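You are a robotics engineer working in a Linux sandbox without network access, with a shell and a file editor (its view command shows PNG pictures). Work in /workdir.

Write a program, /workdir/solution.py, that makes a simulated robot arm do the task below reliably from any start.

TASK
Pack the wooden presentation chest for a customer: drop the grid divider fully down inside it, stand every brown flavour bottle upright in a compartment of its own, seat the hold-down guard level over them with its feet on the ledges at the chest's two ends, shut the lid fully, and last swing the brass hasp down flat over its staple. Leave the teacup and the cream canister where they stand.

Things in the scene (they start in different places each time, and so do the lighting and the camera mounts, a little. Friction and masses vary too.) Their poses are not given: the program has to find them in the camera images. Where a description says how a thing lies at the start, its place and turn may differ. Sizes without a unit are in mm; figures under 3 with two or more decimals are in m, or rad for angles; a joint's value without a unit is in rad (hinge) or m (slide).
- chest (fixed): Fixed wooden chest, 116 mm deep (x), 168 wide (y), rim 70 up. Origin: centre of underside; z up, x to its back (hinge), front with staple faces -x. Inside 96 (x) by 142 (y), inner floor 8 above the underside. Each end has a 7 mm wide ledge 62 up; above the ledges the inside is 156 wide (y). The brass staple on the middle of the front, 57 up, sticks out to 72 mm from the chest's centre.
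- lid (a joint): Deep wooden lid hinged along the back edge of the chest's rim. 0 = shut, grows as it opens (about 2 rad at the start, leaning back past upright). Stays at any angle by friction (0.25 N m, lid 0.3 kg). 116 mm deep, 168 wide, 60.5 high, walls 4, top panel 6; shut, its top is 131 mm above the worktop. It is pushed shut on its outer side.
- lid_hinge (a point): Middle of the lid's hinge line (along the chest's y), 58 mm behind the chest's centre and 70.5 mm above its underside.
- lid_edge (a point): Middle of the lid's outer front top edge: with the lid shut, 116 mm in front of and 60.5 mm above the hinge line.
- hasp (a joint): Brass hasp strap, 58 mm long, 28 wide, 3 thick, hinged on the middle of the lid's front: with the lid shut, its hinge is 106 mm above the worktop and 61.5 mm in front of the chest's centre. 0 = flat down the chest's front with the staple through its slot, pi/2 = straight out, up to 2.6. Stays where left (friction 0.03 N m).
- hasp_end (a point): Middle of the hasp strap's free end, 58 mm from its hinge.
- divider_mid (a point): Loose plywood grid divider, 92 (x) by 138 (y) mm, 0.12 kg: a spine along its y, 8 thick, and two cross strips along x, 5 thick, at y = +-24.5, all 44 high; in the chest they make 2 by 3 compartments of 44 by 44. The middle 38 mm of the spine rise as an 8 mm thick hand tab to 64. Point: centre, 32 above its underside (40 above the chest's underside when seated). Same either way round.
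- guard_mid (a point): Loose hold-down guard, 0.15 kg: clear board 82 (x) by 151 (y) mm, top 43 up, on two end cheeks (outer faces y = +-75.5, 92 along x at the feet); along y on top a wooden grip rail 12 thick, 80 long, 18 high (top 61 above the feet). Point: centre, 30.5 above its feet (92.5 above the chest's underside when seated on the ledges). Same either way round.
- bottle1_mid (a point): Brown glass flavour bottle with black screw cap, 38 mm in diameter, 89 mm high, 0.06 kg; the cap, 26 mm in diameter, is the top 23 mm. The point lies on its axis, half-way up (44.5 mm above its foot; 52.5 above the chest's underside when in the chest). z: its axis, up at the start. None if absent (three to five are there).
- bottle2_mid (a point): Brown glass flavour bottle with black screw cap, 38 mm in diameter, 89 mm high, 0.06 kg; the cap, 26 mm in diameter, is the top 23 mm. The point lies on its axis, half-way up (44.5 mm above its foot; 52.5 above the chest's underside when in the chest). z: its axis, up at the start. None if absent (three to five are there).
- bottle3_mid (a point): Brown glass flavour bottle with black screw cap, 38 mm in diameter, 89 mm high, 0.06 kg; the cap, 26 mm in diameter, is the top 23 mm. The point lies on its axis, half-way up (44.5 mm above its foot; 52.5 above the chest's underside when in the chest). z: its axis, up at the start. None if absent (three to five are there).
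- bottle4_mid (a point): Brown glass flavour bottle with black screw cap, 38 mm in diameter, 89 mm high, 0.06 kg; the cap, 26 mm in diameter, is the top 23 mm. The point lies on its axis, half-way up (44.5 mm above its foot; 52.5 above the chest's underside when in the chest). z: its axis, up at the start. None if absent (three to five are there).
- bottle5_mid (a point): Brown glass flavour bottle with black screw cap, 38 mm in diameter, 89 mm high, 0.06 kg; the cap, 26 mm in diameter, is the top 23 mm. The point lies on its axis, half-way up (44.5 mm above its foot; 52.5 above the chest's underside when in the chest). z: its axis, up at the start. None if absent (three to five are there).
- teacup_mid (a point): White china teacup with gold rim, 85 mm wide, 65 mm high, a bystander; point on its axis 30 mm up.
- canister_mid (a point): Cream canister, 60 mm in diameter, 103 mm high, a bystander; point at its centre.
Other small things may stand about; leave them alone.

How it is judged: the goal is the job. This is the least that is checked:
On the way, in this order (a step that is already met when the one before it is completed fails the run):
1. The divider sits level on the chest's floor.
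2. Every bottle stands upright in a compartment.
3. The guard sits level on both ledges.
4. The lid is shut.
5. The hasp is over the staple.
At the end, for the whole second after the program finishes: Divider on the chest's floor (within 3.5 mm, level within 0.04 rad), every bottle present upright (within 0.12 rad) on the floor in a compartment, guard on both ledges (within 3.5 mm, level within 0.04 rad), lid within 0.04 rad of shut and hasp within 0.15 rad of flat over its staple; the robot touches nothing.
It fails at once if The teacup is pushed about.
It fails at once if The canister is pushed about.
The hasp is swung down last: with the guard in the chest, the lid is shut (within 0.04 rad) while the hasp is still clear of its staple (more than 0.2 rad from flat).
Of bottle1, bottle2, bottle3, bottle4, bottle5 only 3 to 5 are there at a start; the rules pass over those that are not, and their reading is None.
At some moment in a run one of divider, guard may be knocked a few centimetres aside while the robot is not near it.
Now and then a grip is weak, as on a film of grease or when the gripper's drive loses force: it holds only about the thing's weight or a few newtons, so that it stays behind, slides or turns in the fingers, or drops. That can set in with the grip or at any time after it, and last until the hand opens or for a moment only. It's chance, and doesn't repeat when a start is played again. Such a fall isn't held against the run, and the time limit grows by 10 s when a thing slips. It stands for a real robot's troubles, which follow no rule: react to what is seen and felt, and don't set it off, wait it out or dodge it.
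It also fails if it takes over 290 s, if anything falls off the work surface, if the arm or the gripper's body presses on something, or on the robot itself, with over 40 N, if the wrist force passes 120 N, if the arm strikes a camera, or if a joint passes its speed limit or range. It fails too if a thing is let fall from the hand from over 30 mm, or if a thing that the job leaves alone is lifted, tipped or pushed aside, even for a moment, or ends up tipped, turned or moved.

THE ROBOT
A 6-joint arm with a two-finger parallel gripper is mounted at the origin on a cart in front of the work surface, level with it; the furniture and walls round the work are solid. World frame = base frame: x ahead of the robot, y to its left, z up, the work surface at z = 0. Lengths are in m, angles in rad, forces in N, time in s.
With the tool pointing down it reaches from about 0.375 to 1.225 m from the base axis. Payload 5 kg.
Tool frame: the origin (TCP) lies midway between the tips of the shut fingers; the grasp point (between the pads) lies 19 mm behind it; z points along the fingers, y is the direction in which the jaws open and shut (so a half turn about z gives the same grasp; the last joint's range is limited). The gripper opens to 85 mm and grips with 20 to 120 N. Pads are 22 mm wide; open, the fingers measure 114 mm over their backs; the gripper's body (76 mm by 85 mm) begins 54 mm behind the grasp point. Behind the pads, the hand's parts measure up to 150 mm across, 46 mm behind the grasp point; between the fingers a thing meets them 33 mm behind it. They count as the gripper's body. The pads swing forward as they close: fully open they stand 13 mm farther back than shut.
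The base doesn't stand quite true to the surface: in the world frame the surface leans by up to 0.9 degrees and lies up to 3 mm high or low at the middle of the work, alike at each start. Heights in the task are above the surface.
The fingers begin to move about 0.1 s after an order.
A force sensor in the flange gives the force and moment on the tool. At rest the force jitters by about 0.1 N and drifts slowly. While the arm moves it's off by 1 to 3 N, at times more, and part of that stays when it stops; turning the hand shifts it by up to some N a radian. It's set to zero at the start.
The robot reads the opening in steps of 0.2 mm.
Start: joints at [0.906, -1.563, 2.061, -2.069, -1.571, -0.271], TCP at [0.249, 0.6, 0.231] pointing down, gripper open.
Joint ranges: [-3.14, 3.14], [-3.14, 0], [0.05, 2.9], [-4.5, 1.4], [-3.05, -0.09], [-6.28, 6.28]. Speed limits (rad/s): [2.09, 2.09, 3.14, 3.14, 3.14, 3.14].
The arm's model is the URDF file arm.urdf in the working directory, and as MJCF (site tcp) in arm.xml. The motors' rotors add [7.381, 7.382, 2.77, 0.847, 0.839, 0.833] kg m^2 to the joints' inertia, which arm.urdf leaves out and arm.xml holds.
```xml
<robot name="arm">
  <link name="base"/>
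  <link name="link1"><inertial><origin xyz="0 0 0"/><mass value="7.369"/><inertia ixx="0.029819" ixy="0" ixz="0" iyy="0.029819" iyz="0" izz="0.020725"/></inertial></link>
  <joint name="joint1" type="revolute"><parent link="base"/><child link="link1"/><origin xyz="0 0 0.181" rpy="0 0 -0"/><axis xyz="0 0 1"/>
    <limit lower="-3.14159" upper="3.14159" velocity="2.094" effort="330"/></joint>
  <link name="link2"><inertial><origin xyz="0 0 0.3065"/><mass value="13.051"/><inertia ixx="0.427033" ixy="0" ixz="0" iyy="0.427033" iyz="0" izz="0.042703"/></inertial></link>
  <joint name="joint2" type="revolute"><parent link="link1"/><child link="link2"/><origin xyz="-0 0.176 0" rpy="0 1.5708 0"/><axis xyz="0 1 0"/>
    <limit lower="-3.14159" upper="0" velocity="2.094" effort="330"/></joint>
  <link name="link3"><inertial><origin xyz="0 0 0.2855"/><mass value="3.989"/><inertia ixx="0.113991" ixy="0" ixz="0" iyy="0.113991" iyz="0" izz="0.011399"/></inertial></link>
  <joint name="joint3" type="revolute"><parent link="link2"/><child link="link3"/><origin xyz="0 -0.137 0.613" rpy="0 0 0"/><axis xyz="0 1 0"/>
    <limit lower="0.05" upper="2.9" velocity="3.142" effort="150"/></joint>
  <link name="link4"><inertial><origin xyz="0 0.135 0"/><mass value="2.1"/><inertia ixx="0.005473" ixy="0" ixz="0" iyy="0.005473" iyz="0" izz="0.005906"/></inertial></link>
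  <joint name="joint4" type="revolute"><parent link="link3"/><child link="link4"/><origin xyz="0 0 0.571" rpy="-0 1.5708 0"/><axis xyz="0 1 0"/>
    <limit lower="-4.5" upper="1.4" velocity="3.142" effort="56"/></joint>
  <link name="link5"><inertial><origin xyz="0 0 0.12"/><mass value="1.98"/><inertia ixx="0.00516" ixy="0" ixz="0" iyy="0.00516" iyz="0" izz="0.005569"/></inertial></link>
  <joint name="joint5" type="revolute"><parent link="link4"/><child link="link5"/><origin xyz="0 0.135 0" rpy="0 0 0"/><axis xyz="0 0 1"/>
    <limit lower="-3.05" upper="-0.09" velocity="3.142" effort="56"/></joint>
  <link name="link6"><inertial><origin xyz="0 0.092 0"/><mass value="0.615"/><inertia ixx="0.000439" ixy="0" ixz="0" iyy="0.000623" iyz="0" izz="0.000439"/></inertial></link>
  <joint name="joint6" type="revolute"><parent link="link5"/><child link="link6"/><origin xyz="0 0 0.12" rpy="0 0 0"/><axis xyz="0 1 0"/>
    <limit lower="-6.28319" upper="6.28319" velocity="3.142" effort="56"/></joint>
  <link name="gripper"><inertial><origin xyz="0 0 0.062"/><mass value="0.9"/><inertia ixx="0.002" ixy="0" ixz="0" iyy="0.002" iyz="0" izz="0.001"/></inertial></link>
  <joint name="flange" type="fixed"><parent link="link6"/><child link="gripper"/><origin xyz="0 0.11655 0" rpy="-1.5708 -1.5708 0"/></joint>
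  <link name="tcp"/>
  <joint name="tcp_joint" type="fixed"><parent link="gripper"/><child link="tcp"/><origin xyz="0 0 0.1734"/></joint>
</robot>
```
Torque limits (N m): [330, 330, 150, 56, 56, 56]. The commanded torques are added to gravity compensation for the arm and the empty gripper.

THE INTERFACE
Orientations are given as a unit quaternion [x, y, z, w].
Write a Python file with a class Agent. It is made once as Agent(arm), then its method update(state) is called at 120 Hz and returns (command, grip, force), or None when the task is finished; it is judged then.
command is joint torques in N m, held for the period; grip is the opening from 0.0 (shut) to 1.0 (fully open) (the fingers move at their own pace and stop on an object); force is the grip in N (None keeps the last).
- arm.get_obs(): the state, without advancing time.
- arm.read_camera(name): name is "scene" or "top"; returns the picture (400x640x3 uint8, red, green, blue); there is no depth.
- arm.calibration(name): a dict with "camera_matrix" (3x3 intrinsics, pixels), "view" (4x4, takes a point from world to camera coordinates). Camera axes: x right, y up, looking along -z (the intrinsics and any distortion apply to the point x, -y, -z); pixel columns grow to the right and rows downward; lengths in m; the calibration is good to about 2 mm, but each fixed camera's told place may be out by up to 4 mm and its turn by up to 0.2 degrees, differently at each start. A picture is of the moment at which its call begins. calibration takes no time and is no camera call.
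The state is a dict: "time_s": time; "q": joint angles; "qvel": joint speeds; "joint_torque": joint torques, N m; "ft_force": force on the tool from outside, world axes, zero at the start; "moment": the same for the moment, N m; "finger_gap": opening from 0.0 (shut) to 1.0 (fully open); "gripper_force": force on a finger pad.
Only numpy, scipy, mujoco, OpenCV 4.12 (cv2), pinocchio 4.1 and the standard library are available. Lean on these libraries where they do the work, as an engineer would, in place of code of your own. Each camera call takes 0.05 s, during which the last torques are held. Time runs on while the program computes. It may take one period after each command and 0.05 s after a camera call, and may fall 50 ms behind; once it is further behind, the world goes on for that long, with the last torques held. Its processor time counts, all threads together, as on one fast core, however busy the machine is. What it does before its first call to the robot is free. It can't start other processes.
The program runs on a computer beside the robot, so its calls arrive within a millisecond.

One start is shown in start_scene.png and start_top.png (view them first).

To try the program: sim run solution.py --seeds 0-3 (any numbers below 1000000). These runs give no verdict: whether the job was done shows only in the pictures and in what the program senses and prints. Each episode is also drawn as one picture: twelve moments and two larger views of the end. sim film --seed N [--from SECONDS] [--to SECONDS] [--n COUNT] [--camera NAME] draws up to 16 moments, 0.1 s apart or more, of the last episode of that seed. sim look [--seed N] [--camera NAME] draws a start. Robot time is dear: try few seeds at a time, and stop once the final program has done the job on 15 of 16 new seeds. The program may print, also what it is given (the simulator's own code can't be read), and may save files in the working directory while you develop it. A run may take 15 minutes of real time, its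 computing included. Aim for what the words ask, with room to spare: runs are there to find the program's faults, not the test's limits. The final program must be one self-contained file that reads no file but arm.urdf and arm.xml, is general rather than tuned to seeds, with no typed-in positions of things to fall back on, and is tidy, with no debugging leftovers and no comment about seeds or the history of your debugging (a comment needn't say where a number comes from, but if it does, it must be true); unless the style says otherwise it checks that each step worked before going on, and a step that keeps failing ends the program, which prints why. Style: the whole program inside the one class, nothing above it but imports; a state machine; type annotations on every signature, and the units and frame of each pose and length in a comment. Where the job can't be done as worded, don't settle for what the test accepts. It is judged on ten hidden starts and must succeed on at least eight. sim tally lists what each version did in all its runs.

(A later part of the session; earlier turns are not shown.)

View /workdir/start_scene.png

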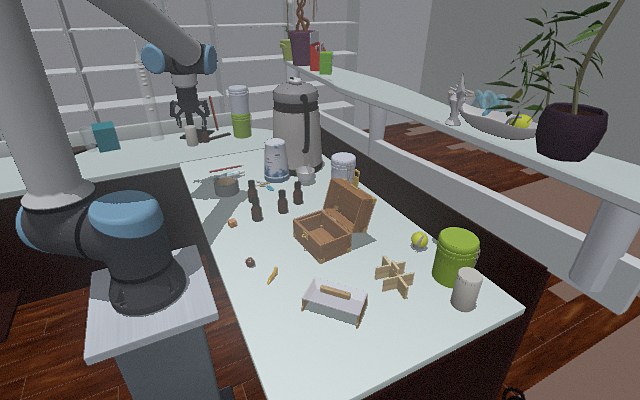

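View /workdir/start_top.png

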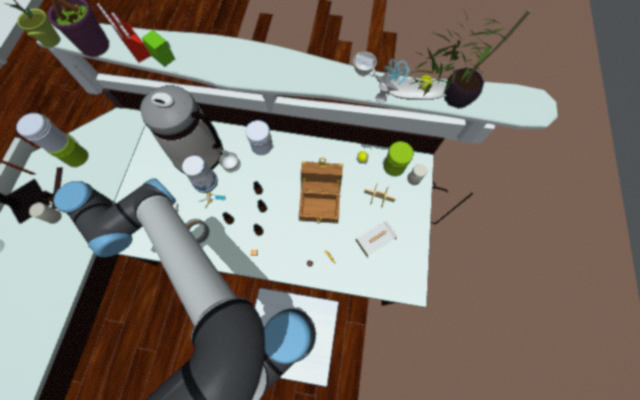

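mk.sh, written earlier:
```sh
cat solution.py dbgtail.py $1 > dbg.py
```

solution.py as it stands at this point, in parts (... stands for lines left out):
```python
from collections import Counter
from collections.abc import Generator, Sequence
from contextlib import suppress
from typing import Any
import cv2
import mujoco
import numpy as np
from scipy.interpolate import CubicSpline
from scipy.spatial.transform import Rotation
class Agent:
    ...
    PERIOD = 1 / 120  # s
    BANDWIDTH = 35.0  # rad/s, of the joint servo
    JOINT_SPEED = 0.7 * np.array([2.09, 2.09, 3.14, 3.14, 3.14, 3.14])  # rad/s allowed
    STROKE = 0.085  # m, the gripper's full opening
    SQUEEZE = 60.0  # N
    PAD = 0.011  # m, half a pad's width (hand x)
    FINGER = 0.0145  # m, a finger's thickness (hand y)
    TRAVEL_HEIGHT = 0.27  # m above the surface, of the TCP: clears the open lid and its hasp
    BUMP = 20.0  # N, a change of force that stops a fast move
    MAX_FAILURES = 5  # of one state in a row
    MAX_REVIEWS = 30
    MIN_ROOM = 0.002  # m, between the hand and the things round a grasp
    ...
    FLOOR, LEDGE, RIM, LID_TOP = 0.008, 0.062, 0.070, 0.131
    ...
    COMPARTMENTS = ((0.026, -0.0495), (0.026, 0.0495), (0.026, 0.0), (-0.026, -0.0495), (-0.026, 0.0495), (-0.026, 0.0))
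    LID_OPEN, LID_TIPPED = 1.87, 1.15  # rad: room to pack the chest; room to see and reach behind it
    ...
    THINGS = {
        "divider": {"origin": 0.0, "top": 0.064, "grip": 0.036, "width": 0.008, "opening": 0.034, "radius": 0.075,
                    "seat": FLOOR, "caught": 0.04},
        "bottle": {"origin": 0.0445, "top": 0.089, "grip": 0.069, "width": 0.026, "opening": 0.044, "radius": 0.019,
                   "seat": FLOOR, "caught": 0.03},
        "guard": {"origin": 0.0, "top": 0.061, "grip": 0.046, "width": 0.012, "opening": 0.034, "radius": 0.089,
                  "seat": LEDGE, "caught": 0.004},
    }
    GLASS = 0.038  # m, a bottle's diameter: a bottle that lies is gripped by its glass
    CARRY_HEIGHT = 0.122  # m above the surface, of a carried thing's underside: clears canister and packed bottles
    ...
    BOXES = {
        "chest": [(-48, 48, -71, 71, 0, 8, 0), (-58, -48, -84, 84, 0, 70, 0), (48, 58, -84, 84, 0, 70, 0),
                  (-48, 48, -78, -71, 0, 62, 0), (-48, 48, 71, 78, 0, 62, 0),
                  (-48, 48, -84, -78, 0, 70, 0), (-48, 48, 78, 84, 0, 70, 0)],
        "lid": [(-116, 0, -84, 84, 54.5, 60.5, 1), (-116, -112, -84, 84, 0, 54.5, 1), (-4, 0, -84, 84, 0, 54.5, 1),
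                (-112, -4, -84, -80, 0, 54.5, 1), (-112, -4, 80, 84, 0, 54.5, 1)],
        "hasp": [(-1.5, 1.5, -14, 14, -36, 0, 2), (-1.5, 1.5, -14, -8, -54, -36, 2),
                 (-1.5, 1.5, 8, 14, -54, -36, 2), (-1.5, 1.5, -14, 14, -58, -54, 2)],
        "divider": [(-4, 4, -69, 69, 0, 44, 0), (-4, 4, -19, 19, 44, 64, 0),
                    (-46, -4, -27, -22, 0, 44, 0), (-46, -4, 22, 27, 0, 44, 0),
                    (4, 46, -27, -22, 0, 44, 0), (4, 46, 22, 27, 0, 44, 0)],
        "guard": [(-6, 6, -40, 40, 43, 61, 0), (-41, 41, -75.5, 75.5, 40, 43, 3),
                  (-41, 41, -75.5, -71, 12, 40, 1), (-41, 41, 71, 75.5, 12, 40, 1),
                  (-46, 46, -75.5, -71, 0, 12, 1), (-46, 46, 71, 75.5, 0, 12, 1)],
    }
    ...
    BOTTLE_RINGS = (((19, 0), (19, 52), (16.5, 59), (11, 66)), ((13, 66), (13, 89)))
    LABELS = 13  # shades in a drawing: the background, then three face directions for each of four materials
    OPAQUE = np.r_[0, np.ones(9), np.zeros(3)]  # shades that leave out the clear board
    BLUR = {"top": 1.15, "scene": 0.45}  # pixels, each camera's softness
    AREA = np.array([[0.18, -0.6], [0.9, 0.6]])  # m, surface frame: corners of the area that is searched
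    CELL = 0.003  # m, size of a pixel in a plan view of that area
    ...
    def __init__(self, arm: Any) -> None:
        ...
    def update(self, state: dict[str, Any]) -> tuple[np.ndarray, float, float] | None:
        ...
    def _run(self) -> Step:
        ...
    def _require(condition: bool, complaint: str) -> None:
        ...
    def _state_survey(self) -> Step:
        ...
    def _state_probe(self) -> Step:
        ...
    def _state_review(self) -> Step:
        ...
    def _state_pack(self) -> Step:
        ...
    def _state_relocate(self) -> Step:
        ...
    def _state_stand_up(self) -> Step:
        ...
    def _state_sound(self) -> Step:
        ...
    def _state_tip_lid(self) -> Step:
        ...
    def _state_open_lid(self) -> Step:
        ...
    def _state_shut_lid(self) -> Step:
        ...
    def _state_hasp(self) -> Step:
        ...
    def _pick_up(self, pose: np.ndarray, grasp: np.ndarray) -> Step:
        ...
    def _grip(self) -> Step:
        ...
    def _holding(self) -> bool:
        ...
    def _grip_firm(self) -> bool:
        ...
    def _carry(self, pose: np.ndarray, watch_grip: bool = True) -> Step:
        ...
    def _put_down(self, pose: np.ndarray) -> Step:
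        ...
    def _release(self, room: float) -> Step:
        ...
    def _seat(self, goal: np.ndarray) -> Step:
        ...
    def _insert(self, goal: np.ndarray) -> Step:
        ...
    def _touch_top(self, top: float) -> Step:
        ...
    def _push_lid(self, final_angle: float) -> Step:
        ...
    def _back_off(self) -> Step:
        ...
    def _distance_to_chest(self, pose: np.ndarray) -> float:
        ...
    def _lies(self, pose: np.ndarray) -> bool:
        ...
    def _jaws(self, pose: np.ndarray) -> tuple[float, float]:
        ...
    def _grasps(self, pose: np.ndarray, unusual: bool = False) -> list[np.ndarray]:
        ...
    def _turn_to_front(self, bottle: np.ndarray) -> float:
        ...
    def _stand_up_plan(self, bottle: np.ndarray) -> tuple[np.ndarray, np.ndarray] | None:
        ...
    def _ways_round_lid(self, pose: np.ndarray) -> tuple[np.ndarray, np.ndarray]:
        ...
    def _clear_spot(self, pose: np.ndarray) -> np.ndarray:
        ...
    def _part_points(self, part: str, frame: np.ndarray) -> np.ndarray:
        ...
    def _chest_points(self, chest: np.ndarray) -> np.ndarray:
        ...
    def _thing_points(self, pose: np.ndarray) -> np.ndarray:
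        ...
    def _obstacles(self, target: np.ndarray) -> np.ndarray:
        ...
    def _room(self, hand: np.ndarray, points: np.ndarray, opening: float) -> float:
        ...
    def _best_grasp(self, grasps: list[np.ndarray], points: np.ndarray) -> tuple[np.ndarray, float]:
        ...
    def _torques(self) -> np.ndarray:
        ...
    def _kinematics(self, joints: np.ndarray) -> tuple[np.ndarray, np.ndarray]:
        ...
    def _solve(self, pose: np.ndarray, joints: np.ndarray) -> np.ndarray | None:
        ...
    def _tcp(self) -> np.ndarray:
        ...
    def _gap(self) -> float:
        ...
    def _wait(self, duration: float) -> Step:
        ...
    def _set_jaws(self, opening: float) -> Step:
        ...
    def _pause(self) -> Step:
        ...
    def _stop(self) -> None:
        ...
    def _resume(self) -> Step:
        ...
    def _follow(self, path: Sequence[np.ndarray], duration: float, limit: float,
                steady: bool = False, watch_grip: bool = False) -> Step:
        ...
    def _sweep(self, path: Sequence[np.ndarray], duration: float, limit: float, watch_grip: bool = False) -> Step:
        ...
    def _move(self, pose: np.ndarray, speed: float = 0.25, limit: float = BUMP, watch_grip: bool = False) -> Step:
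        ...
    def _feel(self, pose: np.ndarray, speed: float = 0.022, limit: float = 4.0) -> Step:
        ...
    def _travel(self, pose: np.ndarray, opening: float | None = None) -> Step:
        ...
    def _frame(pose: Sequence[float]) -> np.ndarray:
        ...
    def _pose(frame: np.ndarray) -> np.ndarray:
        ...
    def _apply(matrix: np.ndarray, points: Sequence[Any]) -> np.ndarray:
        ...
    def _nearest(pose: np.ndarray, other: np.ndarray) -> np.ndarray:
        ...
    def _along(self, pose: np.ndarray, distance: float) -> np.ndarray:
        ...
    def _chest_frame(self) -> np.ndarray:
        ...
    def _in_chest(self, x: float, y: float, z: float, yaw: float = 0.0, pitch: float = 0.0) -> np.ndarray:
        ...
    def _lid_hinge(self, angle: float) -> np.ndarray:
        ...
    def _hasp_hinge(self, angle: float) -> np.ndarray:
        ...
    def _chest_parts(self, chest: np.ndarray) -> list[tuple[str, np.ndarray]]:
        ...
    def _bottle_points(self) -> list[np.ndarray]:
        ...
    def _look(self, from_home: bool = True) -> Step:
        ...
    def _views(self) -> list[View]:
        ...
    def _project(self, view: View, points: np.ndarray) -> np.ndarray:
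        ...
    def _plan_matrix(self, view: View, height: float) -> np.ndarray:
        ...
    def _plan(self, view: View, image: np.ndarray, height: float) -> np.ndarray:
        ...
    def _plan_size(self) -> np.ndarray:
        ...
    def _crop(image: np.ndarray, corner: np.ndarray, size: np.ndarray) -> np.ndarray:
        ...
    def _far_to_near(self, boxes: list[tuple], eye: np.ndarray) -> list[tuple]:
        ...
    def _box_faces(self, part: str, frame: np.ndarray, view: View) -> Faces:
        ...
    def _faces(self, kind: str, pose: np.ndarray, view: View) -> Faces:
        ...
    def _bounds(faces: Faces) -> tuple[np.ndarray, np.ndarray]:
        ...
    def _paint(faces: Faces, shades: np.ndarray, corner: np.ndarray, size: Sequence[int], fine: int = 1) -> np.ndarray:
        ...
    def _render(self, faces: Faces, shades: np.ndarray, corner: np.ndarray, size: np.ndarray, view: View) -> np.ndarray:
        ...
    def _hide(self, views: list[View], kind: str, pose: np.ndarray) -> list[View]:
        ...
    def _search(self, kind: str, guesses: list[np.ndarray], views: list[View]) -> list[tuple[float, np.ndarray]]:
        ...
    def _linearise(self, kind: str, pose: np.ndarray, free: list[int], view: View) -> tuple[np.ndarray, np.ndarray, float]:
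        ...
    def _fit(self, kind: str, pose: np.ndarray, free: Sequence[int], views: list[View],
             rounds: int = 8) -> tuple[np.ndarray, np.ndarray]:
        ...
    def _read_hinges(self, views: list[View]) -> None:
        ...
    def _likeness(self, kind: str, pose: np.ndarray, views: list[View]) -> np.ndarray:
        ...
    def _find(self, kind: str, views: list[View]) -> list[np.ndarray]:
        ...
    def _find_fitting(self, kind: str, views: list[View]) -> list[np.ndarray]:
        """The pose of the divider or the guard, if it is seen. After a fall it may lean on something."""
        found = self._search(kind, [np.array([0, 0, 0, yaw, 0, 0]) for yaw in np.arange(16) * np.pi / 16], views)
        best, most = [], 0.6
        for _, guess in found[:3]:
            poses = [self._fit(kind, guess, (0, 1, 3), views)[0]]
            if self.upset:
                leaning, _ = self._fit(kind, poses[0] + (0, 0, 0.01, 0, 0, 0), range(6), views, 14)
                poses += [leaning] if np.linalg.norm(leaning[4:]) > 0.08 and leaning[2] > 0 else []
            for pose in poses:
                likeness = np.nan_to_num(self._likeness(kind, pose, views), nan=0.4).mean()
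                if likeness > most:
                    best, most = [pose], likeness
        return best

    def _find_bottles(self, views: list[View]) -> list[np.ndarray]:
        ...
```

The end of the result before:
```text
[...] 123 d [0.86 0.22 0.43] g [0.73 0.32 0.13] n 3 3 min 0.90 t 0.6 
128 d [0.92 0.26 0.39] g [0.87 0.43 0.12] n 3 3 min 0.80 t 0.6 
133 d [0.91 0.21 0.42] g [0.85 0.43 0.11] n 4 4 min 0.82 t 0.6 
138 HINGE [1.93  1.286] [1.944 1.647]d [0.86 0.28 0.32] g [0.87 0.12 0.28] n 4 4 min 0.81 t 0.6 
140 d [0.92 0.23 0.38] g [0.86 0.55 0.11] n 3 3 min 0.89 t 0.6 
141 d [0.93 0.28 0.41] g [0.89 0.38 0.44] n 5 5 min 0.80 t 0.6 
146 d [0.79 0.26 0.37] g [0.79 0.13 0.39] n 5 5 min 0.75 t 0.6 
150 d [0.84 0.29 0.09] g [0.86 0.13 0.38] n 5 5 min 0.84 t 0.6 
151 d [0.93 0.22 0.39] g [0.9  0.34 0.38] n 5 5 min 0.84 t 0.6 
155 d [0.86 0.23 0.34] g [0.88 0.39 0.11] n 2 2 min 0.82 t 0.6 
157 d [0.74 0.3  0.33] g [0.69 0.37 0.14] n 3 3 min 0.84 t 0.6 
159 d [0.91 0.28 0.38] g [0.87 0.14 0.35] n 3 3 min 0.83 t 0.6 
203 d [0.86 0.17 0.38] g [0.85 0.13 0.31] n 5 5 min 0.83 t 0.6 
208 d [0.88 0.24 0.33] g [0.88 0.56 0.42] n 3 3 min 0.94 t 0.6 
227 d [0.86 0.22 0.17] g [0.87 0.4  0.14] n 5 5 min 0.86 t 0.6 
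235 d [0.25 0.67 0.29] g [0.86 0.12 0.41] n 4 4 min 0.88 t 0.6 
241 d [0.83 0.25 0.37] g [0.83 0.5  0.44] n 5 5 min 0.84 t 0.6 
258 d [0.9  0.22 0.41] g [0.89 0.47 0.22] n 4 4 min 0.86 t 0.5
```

```bash
cd /workdir; python3 - <<'E'
s=open('solution.py').read()
def rep(a,b):
    global s
    assert s.count(a)==1,a
    s=s.replace(a,b)
rep("best, most = [], 0.6","best, most = [], 0.55")
rep('''                if likeness > most:
                    best, most = [pose], likeness''','''                if likeness > most + (0.05 if pose[4:].any() else 0.0):
                    best, most = [pose], likeness''')
open('solution.py','w').write(s)
E
sh mk.sh; time sim run dbg.py --seeds 2,12,115,235 2>&1 | tail -80
```

```text
seed 2: ran (140.47 s, 3.82 s of it while the program computed)
  peaks (forces smoothed over 0.04 s; joint_speed as a share of its limit): {'wrist_N': 15.86, 'joint_speed': 0.69}
  printed:
    [0.0] survey [0.2] probe [17.1] review 
       lid [1.91 1.8 ] divider [(0.461, -0.327, 1.396, 0.0)]
    [20.3] pack (1 -0.1 0.0 43.7) (1 0.1 -0.0 72.0) [36.5] review 
       lid [1.91 1.8 ] bottle [(0.432, 0.244, 0.0, 0.0), (0.5, 0.219, 0.0, 0.0), (0.514, 0.111, 0.0, 0.0), (0.652, 0.29, 0.0, 0.0), (0.585, 0.23, 0.0, 0.0)]
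    [39.4] pack (1 26.0 -49.5 77.1) [50.7] pack (1 26.1 49.5 77.2) [61.9] pack (1 26.0 0.0 77.1) [73.5] pack (1 -25.9 -49.6 77.0) [85.9] pack (1 -26.0 49.5 76.9) [98.7] review 
       lid [1.91 1.8 ] bottle []
    
       lid [1.91 1.8 ] guard [(0.554, -0.208, 0.649, 0.0)]
    [101.5] pack (1 -0.0 0.0 108.1) (1 0.1 -0.0 123.0) [115.8] shut_lid (1 -18.9 -62.1 131.0) [127.2] hasp (1 -73.3 0.1 76.7) Chest packed with 5 bottles and fastened after 138.9 s.
    tag 66241 end [-0.0166  0.0105]
seed 12: ran (143.22 s, 5.74 s of it while the program computed)
  peaks (forces smoothed over 0.04 s; joint_speed as a share of its limit): {'wrist_N': 13.13, 'joint_speed': 0.69}
  printed:
    [0.0] survey [0.2] probe [16.1] review 
       lid [1.87 1.45] divider [(0.684, -0.165, 0.993, 0.0)]
    [18.9] pack (1 -0.1 -0.0 48.3) (1 0.1 0.0 72.0) [36.3] review 
       lid [1.87 1.45] bottle [(0.298, 0.315, 0.0, 0.0), (0.611, 0.336, 0.0, 0.0)]
    [38.9] pack (1 26.0 -49.5 77.0) [51.2] pack (1 26.1 49.5 77.2) [62.4] tip_lid [68.6] review 
       lid [1.2 1.4] bottle [(0.667, 0.23, 0.0, 0.0)]
    [70.8] relocate (1 -81.3 179.1 69.0) [81.1] review 
       lid [1.2 1.4] bottle [(0.421, 0.357, 0.0, 0.0)]
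    [83.2] open_lid [89.0] review 
       lid [1.85 1.43] bottle [(0.421, 0.358, 0.0, 0.0)]
    [91.4] pack (1 26.0 -0.0 77.1) [102.4] review 
       lid [1.85 1.44] bottle []
    
       lid [1.85 1.44] guard [(0.506, -0.254, 0.399, 0.0)]
    [105.0] pack (1 0.0 -0.0 108.1) (1 0.1 -0.0 123.0) [120.3] shut_lid (1 -19.0 -62.0 131.0) [131.2] hasp (1 -73.4 -0.0 76.8) Chest packed with 3 bottles and fastened after 141.6 s.
    tag 98006 end [-0.0133  0.0284]
seed 115: ran (152.47 s, 5.91 s of it while the program computed)
  peaks (forces smoothed over 0.04 s; joint_speed as a share of its limit): {'wrist_N': 14.96, 'joint_speed': 0.69}
  printed:
    [0.0] survey [0.2] probe [16.7] review 
       lid [1.84 1.36] divider [(0.461, -0.225, 2.219, 0.0)]
    [19.7] pack (1 -0.1 0.0 44.1) (1 0.0 -0.0 72.0) [35.6] review 
       lid [1.84 1.36] bottle [(0.403, 0.289, 0.0, 0.0), (0.515, 0.252, 0.0, 0.0), (0.482, 0.32, 0.0, 0.0)]
    [38.2] pack (1 26.0 -49.5 77.3) [49.6] pack (1 26.0 49.5 77.2) [60.3] pack (1 26.1 -0.0 77.2) [71.1] tip_lid [77.1] review 
       lid [1.19 1.36] bottle [(0.63, 0.218, 0.0, 0.0)]
    [79.4] relocate (1 100.9 203.0 69.2) [88.5] review 
       lid [1.19 1.36] bottle [(0.558, 0.317, 0.0, 0.0)]
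    [90.8] open_lid [96.0] review 
       lid [1.86 1.35] bottle [(0.557, 0.316, 0.0, 0.0)]
    [98.5] pack (1 -26.1 -49.5 77.3) [111.0] review 
       lid [1.86 1.35] bottle []
    
       lid [1.86 1.35] guard [(0.444, -0.384, 2.027, 0.0)]
    [113.6] pack (1 -0.0 0.0 108.1) (1 0.1 -0.0 123.0) [128.7] shut_lid (1 -18.9 -62.1 131.0) [139.8] hasp (1 -73.3 0.0 76.8) Chest packed with 4 bottles and fastened after 150.9 s.
    tag 91338 end [-0.0079  0.0029]
seed 235: ran (194.32 s, 9.26 s of it while the program computed)
  peaks (forces smoothed over 0.04 s; joint_speed as a share of its limit): {'wrist_N': 15.85, 'joint_speed': 0.69}
  printed:
    [0.0] survey [0.2] probe [16.8] review 
       lid [1.96 1.48] divider [(0.625, -0.231, 0.001, 0.0)]
    [20.2] tip_lid [27.2] review 
       lid [1.2 1.5] divider [(0.626, -0.231, -0.001, 0.0)]
    [30.0] relocate (1 148.6 -214.3 36.1) [41.4] review 
       lid [1.2 1.5] divider [(0.539, -0.393, 0.002, 0.0)]
    [44.7] open_lid [50.8] review 
       lid [1.86 1.5 ] divider [(0.539, -0.393, 0.001, 0.0)]
    [53.8] pack (1 -0.0 0.0 44.1) (1 0.0 -0.1 72.0) [70.2] review 
       lid [1.86 1.5 ] bottle [(0.633, 0.237, 0.0, 0.0), (0.436, 0.161, 0.0, 0.0), (0.382, 0.274, 0.0, 0.0), (0.454, 0.236, 0.0, 0.0)]
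    [73.5] pack (1 26.1 -49.5 77.2) [86.5] pack (1 26.0 49.5 77.1) [98.7] pack 103.4 s, pack: the grip on the bottle weakened
    (0 -123.8 415.0 66.0) [105.1] review 
       lid [1.86 1.5 ] bottle [(0.633, 0.237, 0.0, 0.0), (0.382, 0.276, 0.0, 0.0)]
    [107.4] pack (1 26.0 -0.0 77.2) [120.5] pack (1 -25.9 -49.6 82.5) (1 -25.9 -49.6 97.0) [135.6] tip_lid [141.7] review 
       lid [1.2 1.5] bottle []
    [144.5] open_lid [150.9] review 
       lid [1.86 1.5 ] bottle []
    
       lid [1.86 1.5 ] guard [(0.317, -0.33, 0.686, 0.0)]
    [153.8] pack (1 -0.0 0.0 108.1) (1 0.1 -0.1 123.0) [168.6] shut_lid (1 -19.0 -62.2 131.0) [180.5] hasp (1 -73.3 0.1 76.8) Chest packed with 4 bottles and fastened after 192.7 s.
    tag 115638 end [-0.0162  0.0348]
seed 2 drawn, picture: /workdir/pics/film_62_2.png
seed 12 drawn, picture: /workdir/pics/film_62_12.png
seed 115 drawn, picture: /workdir/pics/film_62_115.png
seed 235 drawn, picture: /workdir/pics/film_62_235.png
4 run

real	2m13.741s
user	0m0.016s
sys	0m0.009s
```

View /workdir/pics/film_62_235.png

```bash
cd /workdir; cat > inj1.py <<'E'
Dbg=Agent
class Agent(Dbg):
    n=0
    def _seat(s,goal):
        s.n+=1
        if s.job=='bottle' and s.n==2:
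            k=int(s.tag)%7
            print('INJECT topple',k)
            p=s.trail[0]+(0,0,.012,0,0,0)
            yield from s._move(s.hand+(0,0,0,(k-3)*.45,0,0))
            p[3]=s.hand[3]; p[4]=.55*(1 if k%2 else -1); p[2]=.074
            yield from s._move(np.r_[s.hand[:4],p[4:]]); yield from s._move(p)
            yield from s._release(.03); yield from s._wait(.3)
            raise RuntimeError('injected')
        if s.job!='bottle':
            print('INJECT offset'); s.off=s._chest_frame()[:3,1]*.004
        return (yield from super()._seat(goal))
    def _insert(s,goal):
        if s.job!='bottle': goal=goal+np.r_[s.off,0,0,0]
        elif s.n==4: goal=goal+np.r_[s._chest_frame()[:3,0]*-.005,0,0,0]
        return (yield from super()._insert(goal))
E
sh mk.sh inj1.py; time sim run dbg.py --seeds 5,8,10 2>&1 | tail -90
```

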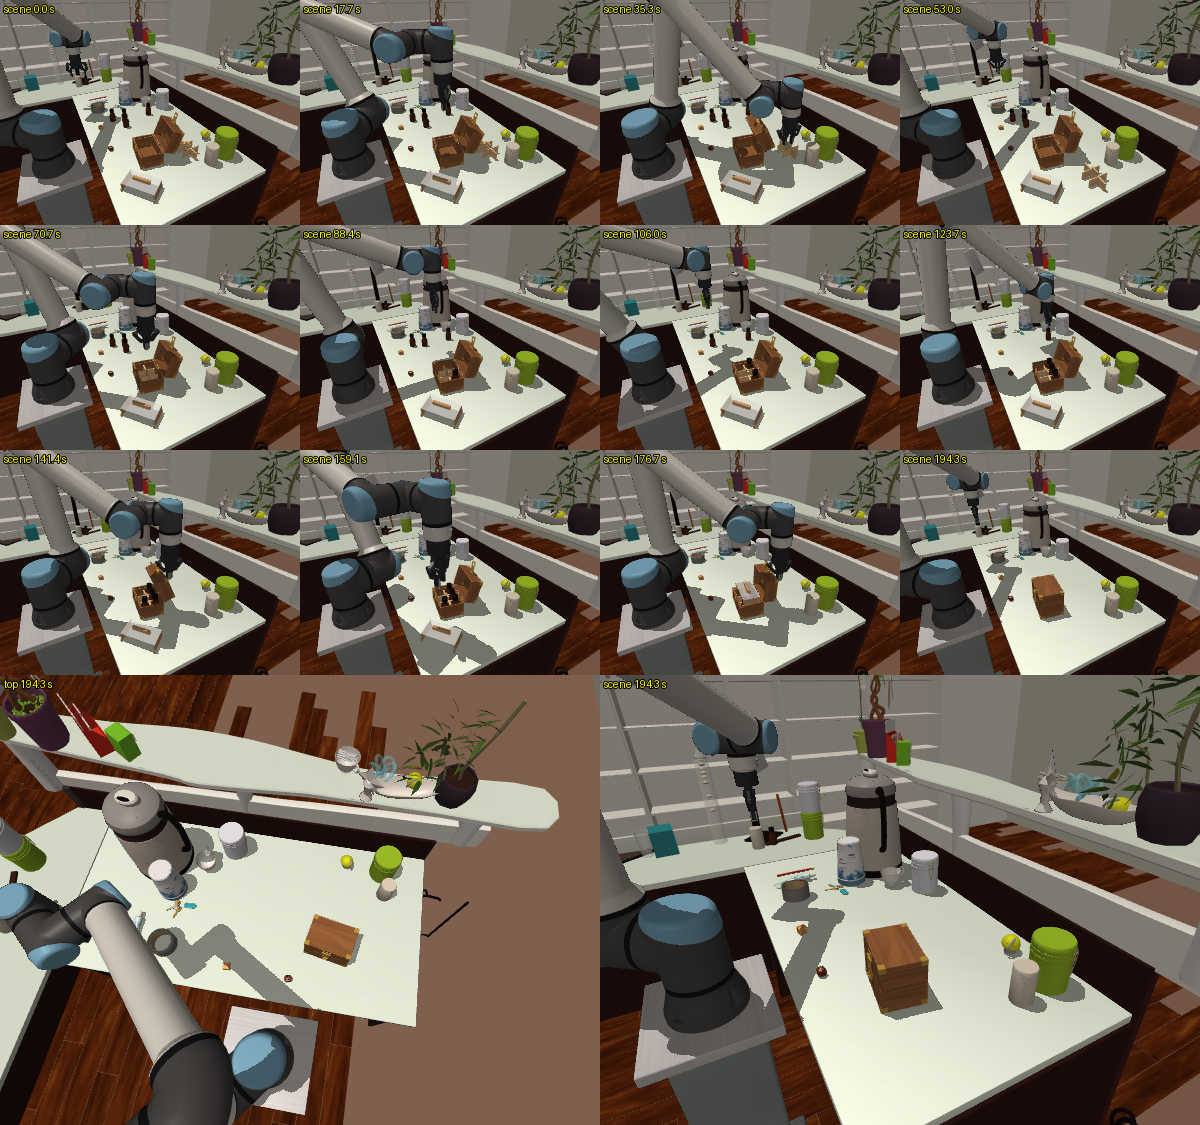

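```text
    [155.0] stand_up 161.0 s, stand_up: the fingers closed to 33.3 mm, not on the bottle
    Giving up: 'stand_up' failed 5 times running, last because the fingers closed to 33.3 mm, not on the bottle.
    tag 66712 end [1.8629 1.5054]
seed 8: ran (140.69 s, 9.28 s of it while the program computed)
  peaks (forces smoothed over 0.04 s; joint_speed as a share of its limit): {'wrist_N': 15.04, 'joint_speed': 0.69}
  printed:
    [0.0] survey [0.2] probe [17.1] review 
       lid [1.93 1.54] divider [(0.459, -0.279, 2.824, 0.0)]
    [20.2] pack INJECT offset
    (1 0.0 4.0 97.5) (1 0.0 6.4 97.7) (1 -0.1 1.5 44.1) (1 0.1 -0.0 72.0) [37.5] review 
       lid [1.93 1.54] bottle [(0.531, 0.225, 0.0, 0.0), (0.373, 0.317, 0.0, 0.0), (0.484, 0.309, 0.0, 0.0)]
    [40.3] pack INJECT topple 4
    48.5 s, pack: injected
    [49.1] review 
       lid [1.93 1.54] bottle [(0.512, 0.178, 4.009, 1.571), (0.373, 0.316, 0.0, 0.0), (0.484, 0.309, 0.0, 0.0)]
    [51.9] pack (1 26.0 -49.6 77.2) [65.0] pack (1 21.0 49.5 77.1) [76.8] review 
       lid [1.93 1.53] bottle [(0.512, 0.178, 4.006, 1.571)]
    [79.4] relocate (1 11.4 233.7 8.4) [88.7] review 
       lid [1.93 1.53] bottle [(0.423, 0.227, 4.53, 1.571)]
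    [91.2] stand_up 97.3 s, stand_up: the fingers closed to 33.1 mm, not on the bottle
    [98.3] review 
       lid [1.93 1.53] bottle [(0.423, 0.227, 4.522, 1.571)]
    [101.5] stand_up 107.6 s, stand_up: the fingers closed to 33.1 mm, not on the bottle
    [108.5] review 
       lid [1.93 1.53] bottle [(0.424, 0.227, 4.521, 1.571)]
    [111.8] stand_up 117.9 s, stand_up: the fingers closed to 33.1 mm, not on the bottle
    [118.8] review 
       lid [1.93 1.54] bottle [(0.424, 0.227, 4.527, 1.571)]
    [122.0] stand_up 128.2 s, stand_up: the fingers closed to 33.1 mm, not on the bottle
    [129.1] review 
       lid [1.93 1.53] bottle [(0.424, 0.227, 4.525, 1.571)]
    [132.3] stand_up 138.4 s, stand_up: the fingers closed to 33.1 mm, not on the bottle
    Giving up: 'stand_up' failed 5 times running, last because the fingers closed to 33.1 mm, not on the bottle.
    tag 51552 end [1.9327 1.5277]
seed 10: ran (183.93 s, 16.76 s of it while the program computed)
  peaks (forces smoothed over 0.04 s; joint_speed as a share of its limit): {'wrist_N': 14.26, 'joint_speed': 0.69}
  printed:
    [0.0] survey [0.2] probe [17.5] review 
       lid [1.89 1.39] divider [(0.64, -0.321, 2.065, 0.0)]
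    [20.6] pack INJECT offset
    (1 -0.0 4.0 97.6) (1 0.0 6.5 97.6) (1 -0.1 1.5 44.0) (1 0.1 -0.0 72.0) [38.7] review 
       lid [1.89 1.39] bottle [(0.602, 0.133, 0.0, 0.0), (0.404, 0.263, 0.0, 0.0), (0.597, 0.313, 0.0, 0.0)]
    [41.5] pack INJECT topple 0
    50.3 s, pack: injected
    [50.9] review 
       lid [1.89 1.39] bottle [(0.589, 0.174, 1.856, 1.571), (0.404, 0.263, 0.0, 0.0), (0.597, 0.313, 0.0, 0.0)]
    [53.5] pack (1 26.0 -49.5 77.1) [66.6] pack (1 21.1 49.5 120.8) (1 23.5 49.5 77.1) [79.5] review 
       lid [1.89 1.39] bottle [(0.589, 0.174, 1.855, 1.571)]
    [82.1] relocate (1 -35.4 187.5 8.3) [92.9] review 
       lid [1.89 1.39] bottle []
    [95.5] tip_lid [102.4] review 
       lid [1.2  1.36] bottle []
    [104.8] open_lid [110.8] review 
       lid [1.86 1.37] bottle []
    113.4 s, review: a bottle is missing
    [115.1] review 
       lid [1.86 1.37] bottle [(0.491, 0.149, 4.42, 1.571)]
    [115.2] relocate (1 -132.6 227.1 8.3) [124.9] review 
       lid [1.86 1.37] bottle []
    127.4 s, review: a bottle is missing
    [129.1] review 
       lid [1.86 1.37] bottle []
    129.3 s, review: a bottle is missing
    [131.0] review 
       lid [1.86 1.37] bottle [(0.402, 0.206, 4.861, 1.571)]
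    [131.2] stand_up 137.6 s, stand_up: the fingers closed to 33.6 mm, not on the bottle
    [138.5] review 
       lid [1.86 1.37] bottle [(0.402, 0.206, 4.862, 1.571)]
    [141.6] stand_up 147.5 s, stand_up: the fingers closed to 33.6 mm, not on the bottle
    [148.4] review 
       lid [1.86 1.37] bottle []
    151.5 s, review: a bottle is missing
    [153.2] review 
       lid [1.86 1.37] bottle [(0.402, 0.207, 4.864, 1.571)]
    [153.3] stand_up 159.6 s, stand_up: the fingers closed to 33.8 mm, not on the bottle
    [160.6] review 
       lid [1.86 1.37] bottle []
    163.6 s, review: a bottle is missing
    [165.3] review 
       lid [1.86 1.36] bottle [(0.401, 0.206, 4.851, 1.571)]
    [165.5] stand_up 171.7 s, stand_up: the fingers closed to 33.6 mm, not on the bottle
    [172.7] review 
       lid [1.86 1.37] bottle [(0.401, 0.206, 4.855, 1.571)]
    [175.7] stand_up 181.7 s, stand_up: the fingers closed to 33.6 mm, not on the bottle
    Giving up: 'stand_up' failed 5 times running, last because the fingers closed to 33.6 mm, not on the bottle.
    tag 59024 end [1.8558 1.3654]
seed 5 drawn, picture: /workdir/pics/film_65_5.png
seed 8 drawn, picture: /workdir/pics/film_65_8.png
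seed 10 drawn, picture: /workdir/pics/film_65_10.png
3 run

real	2m19.365s
user	0m0.013s
sys	0m0.011s
```

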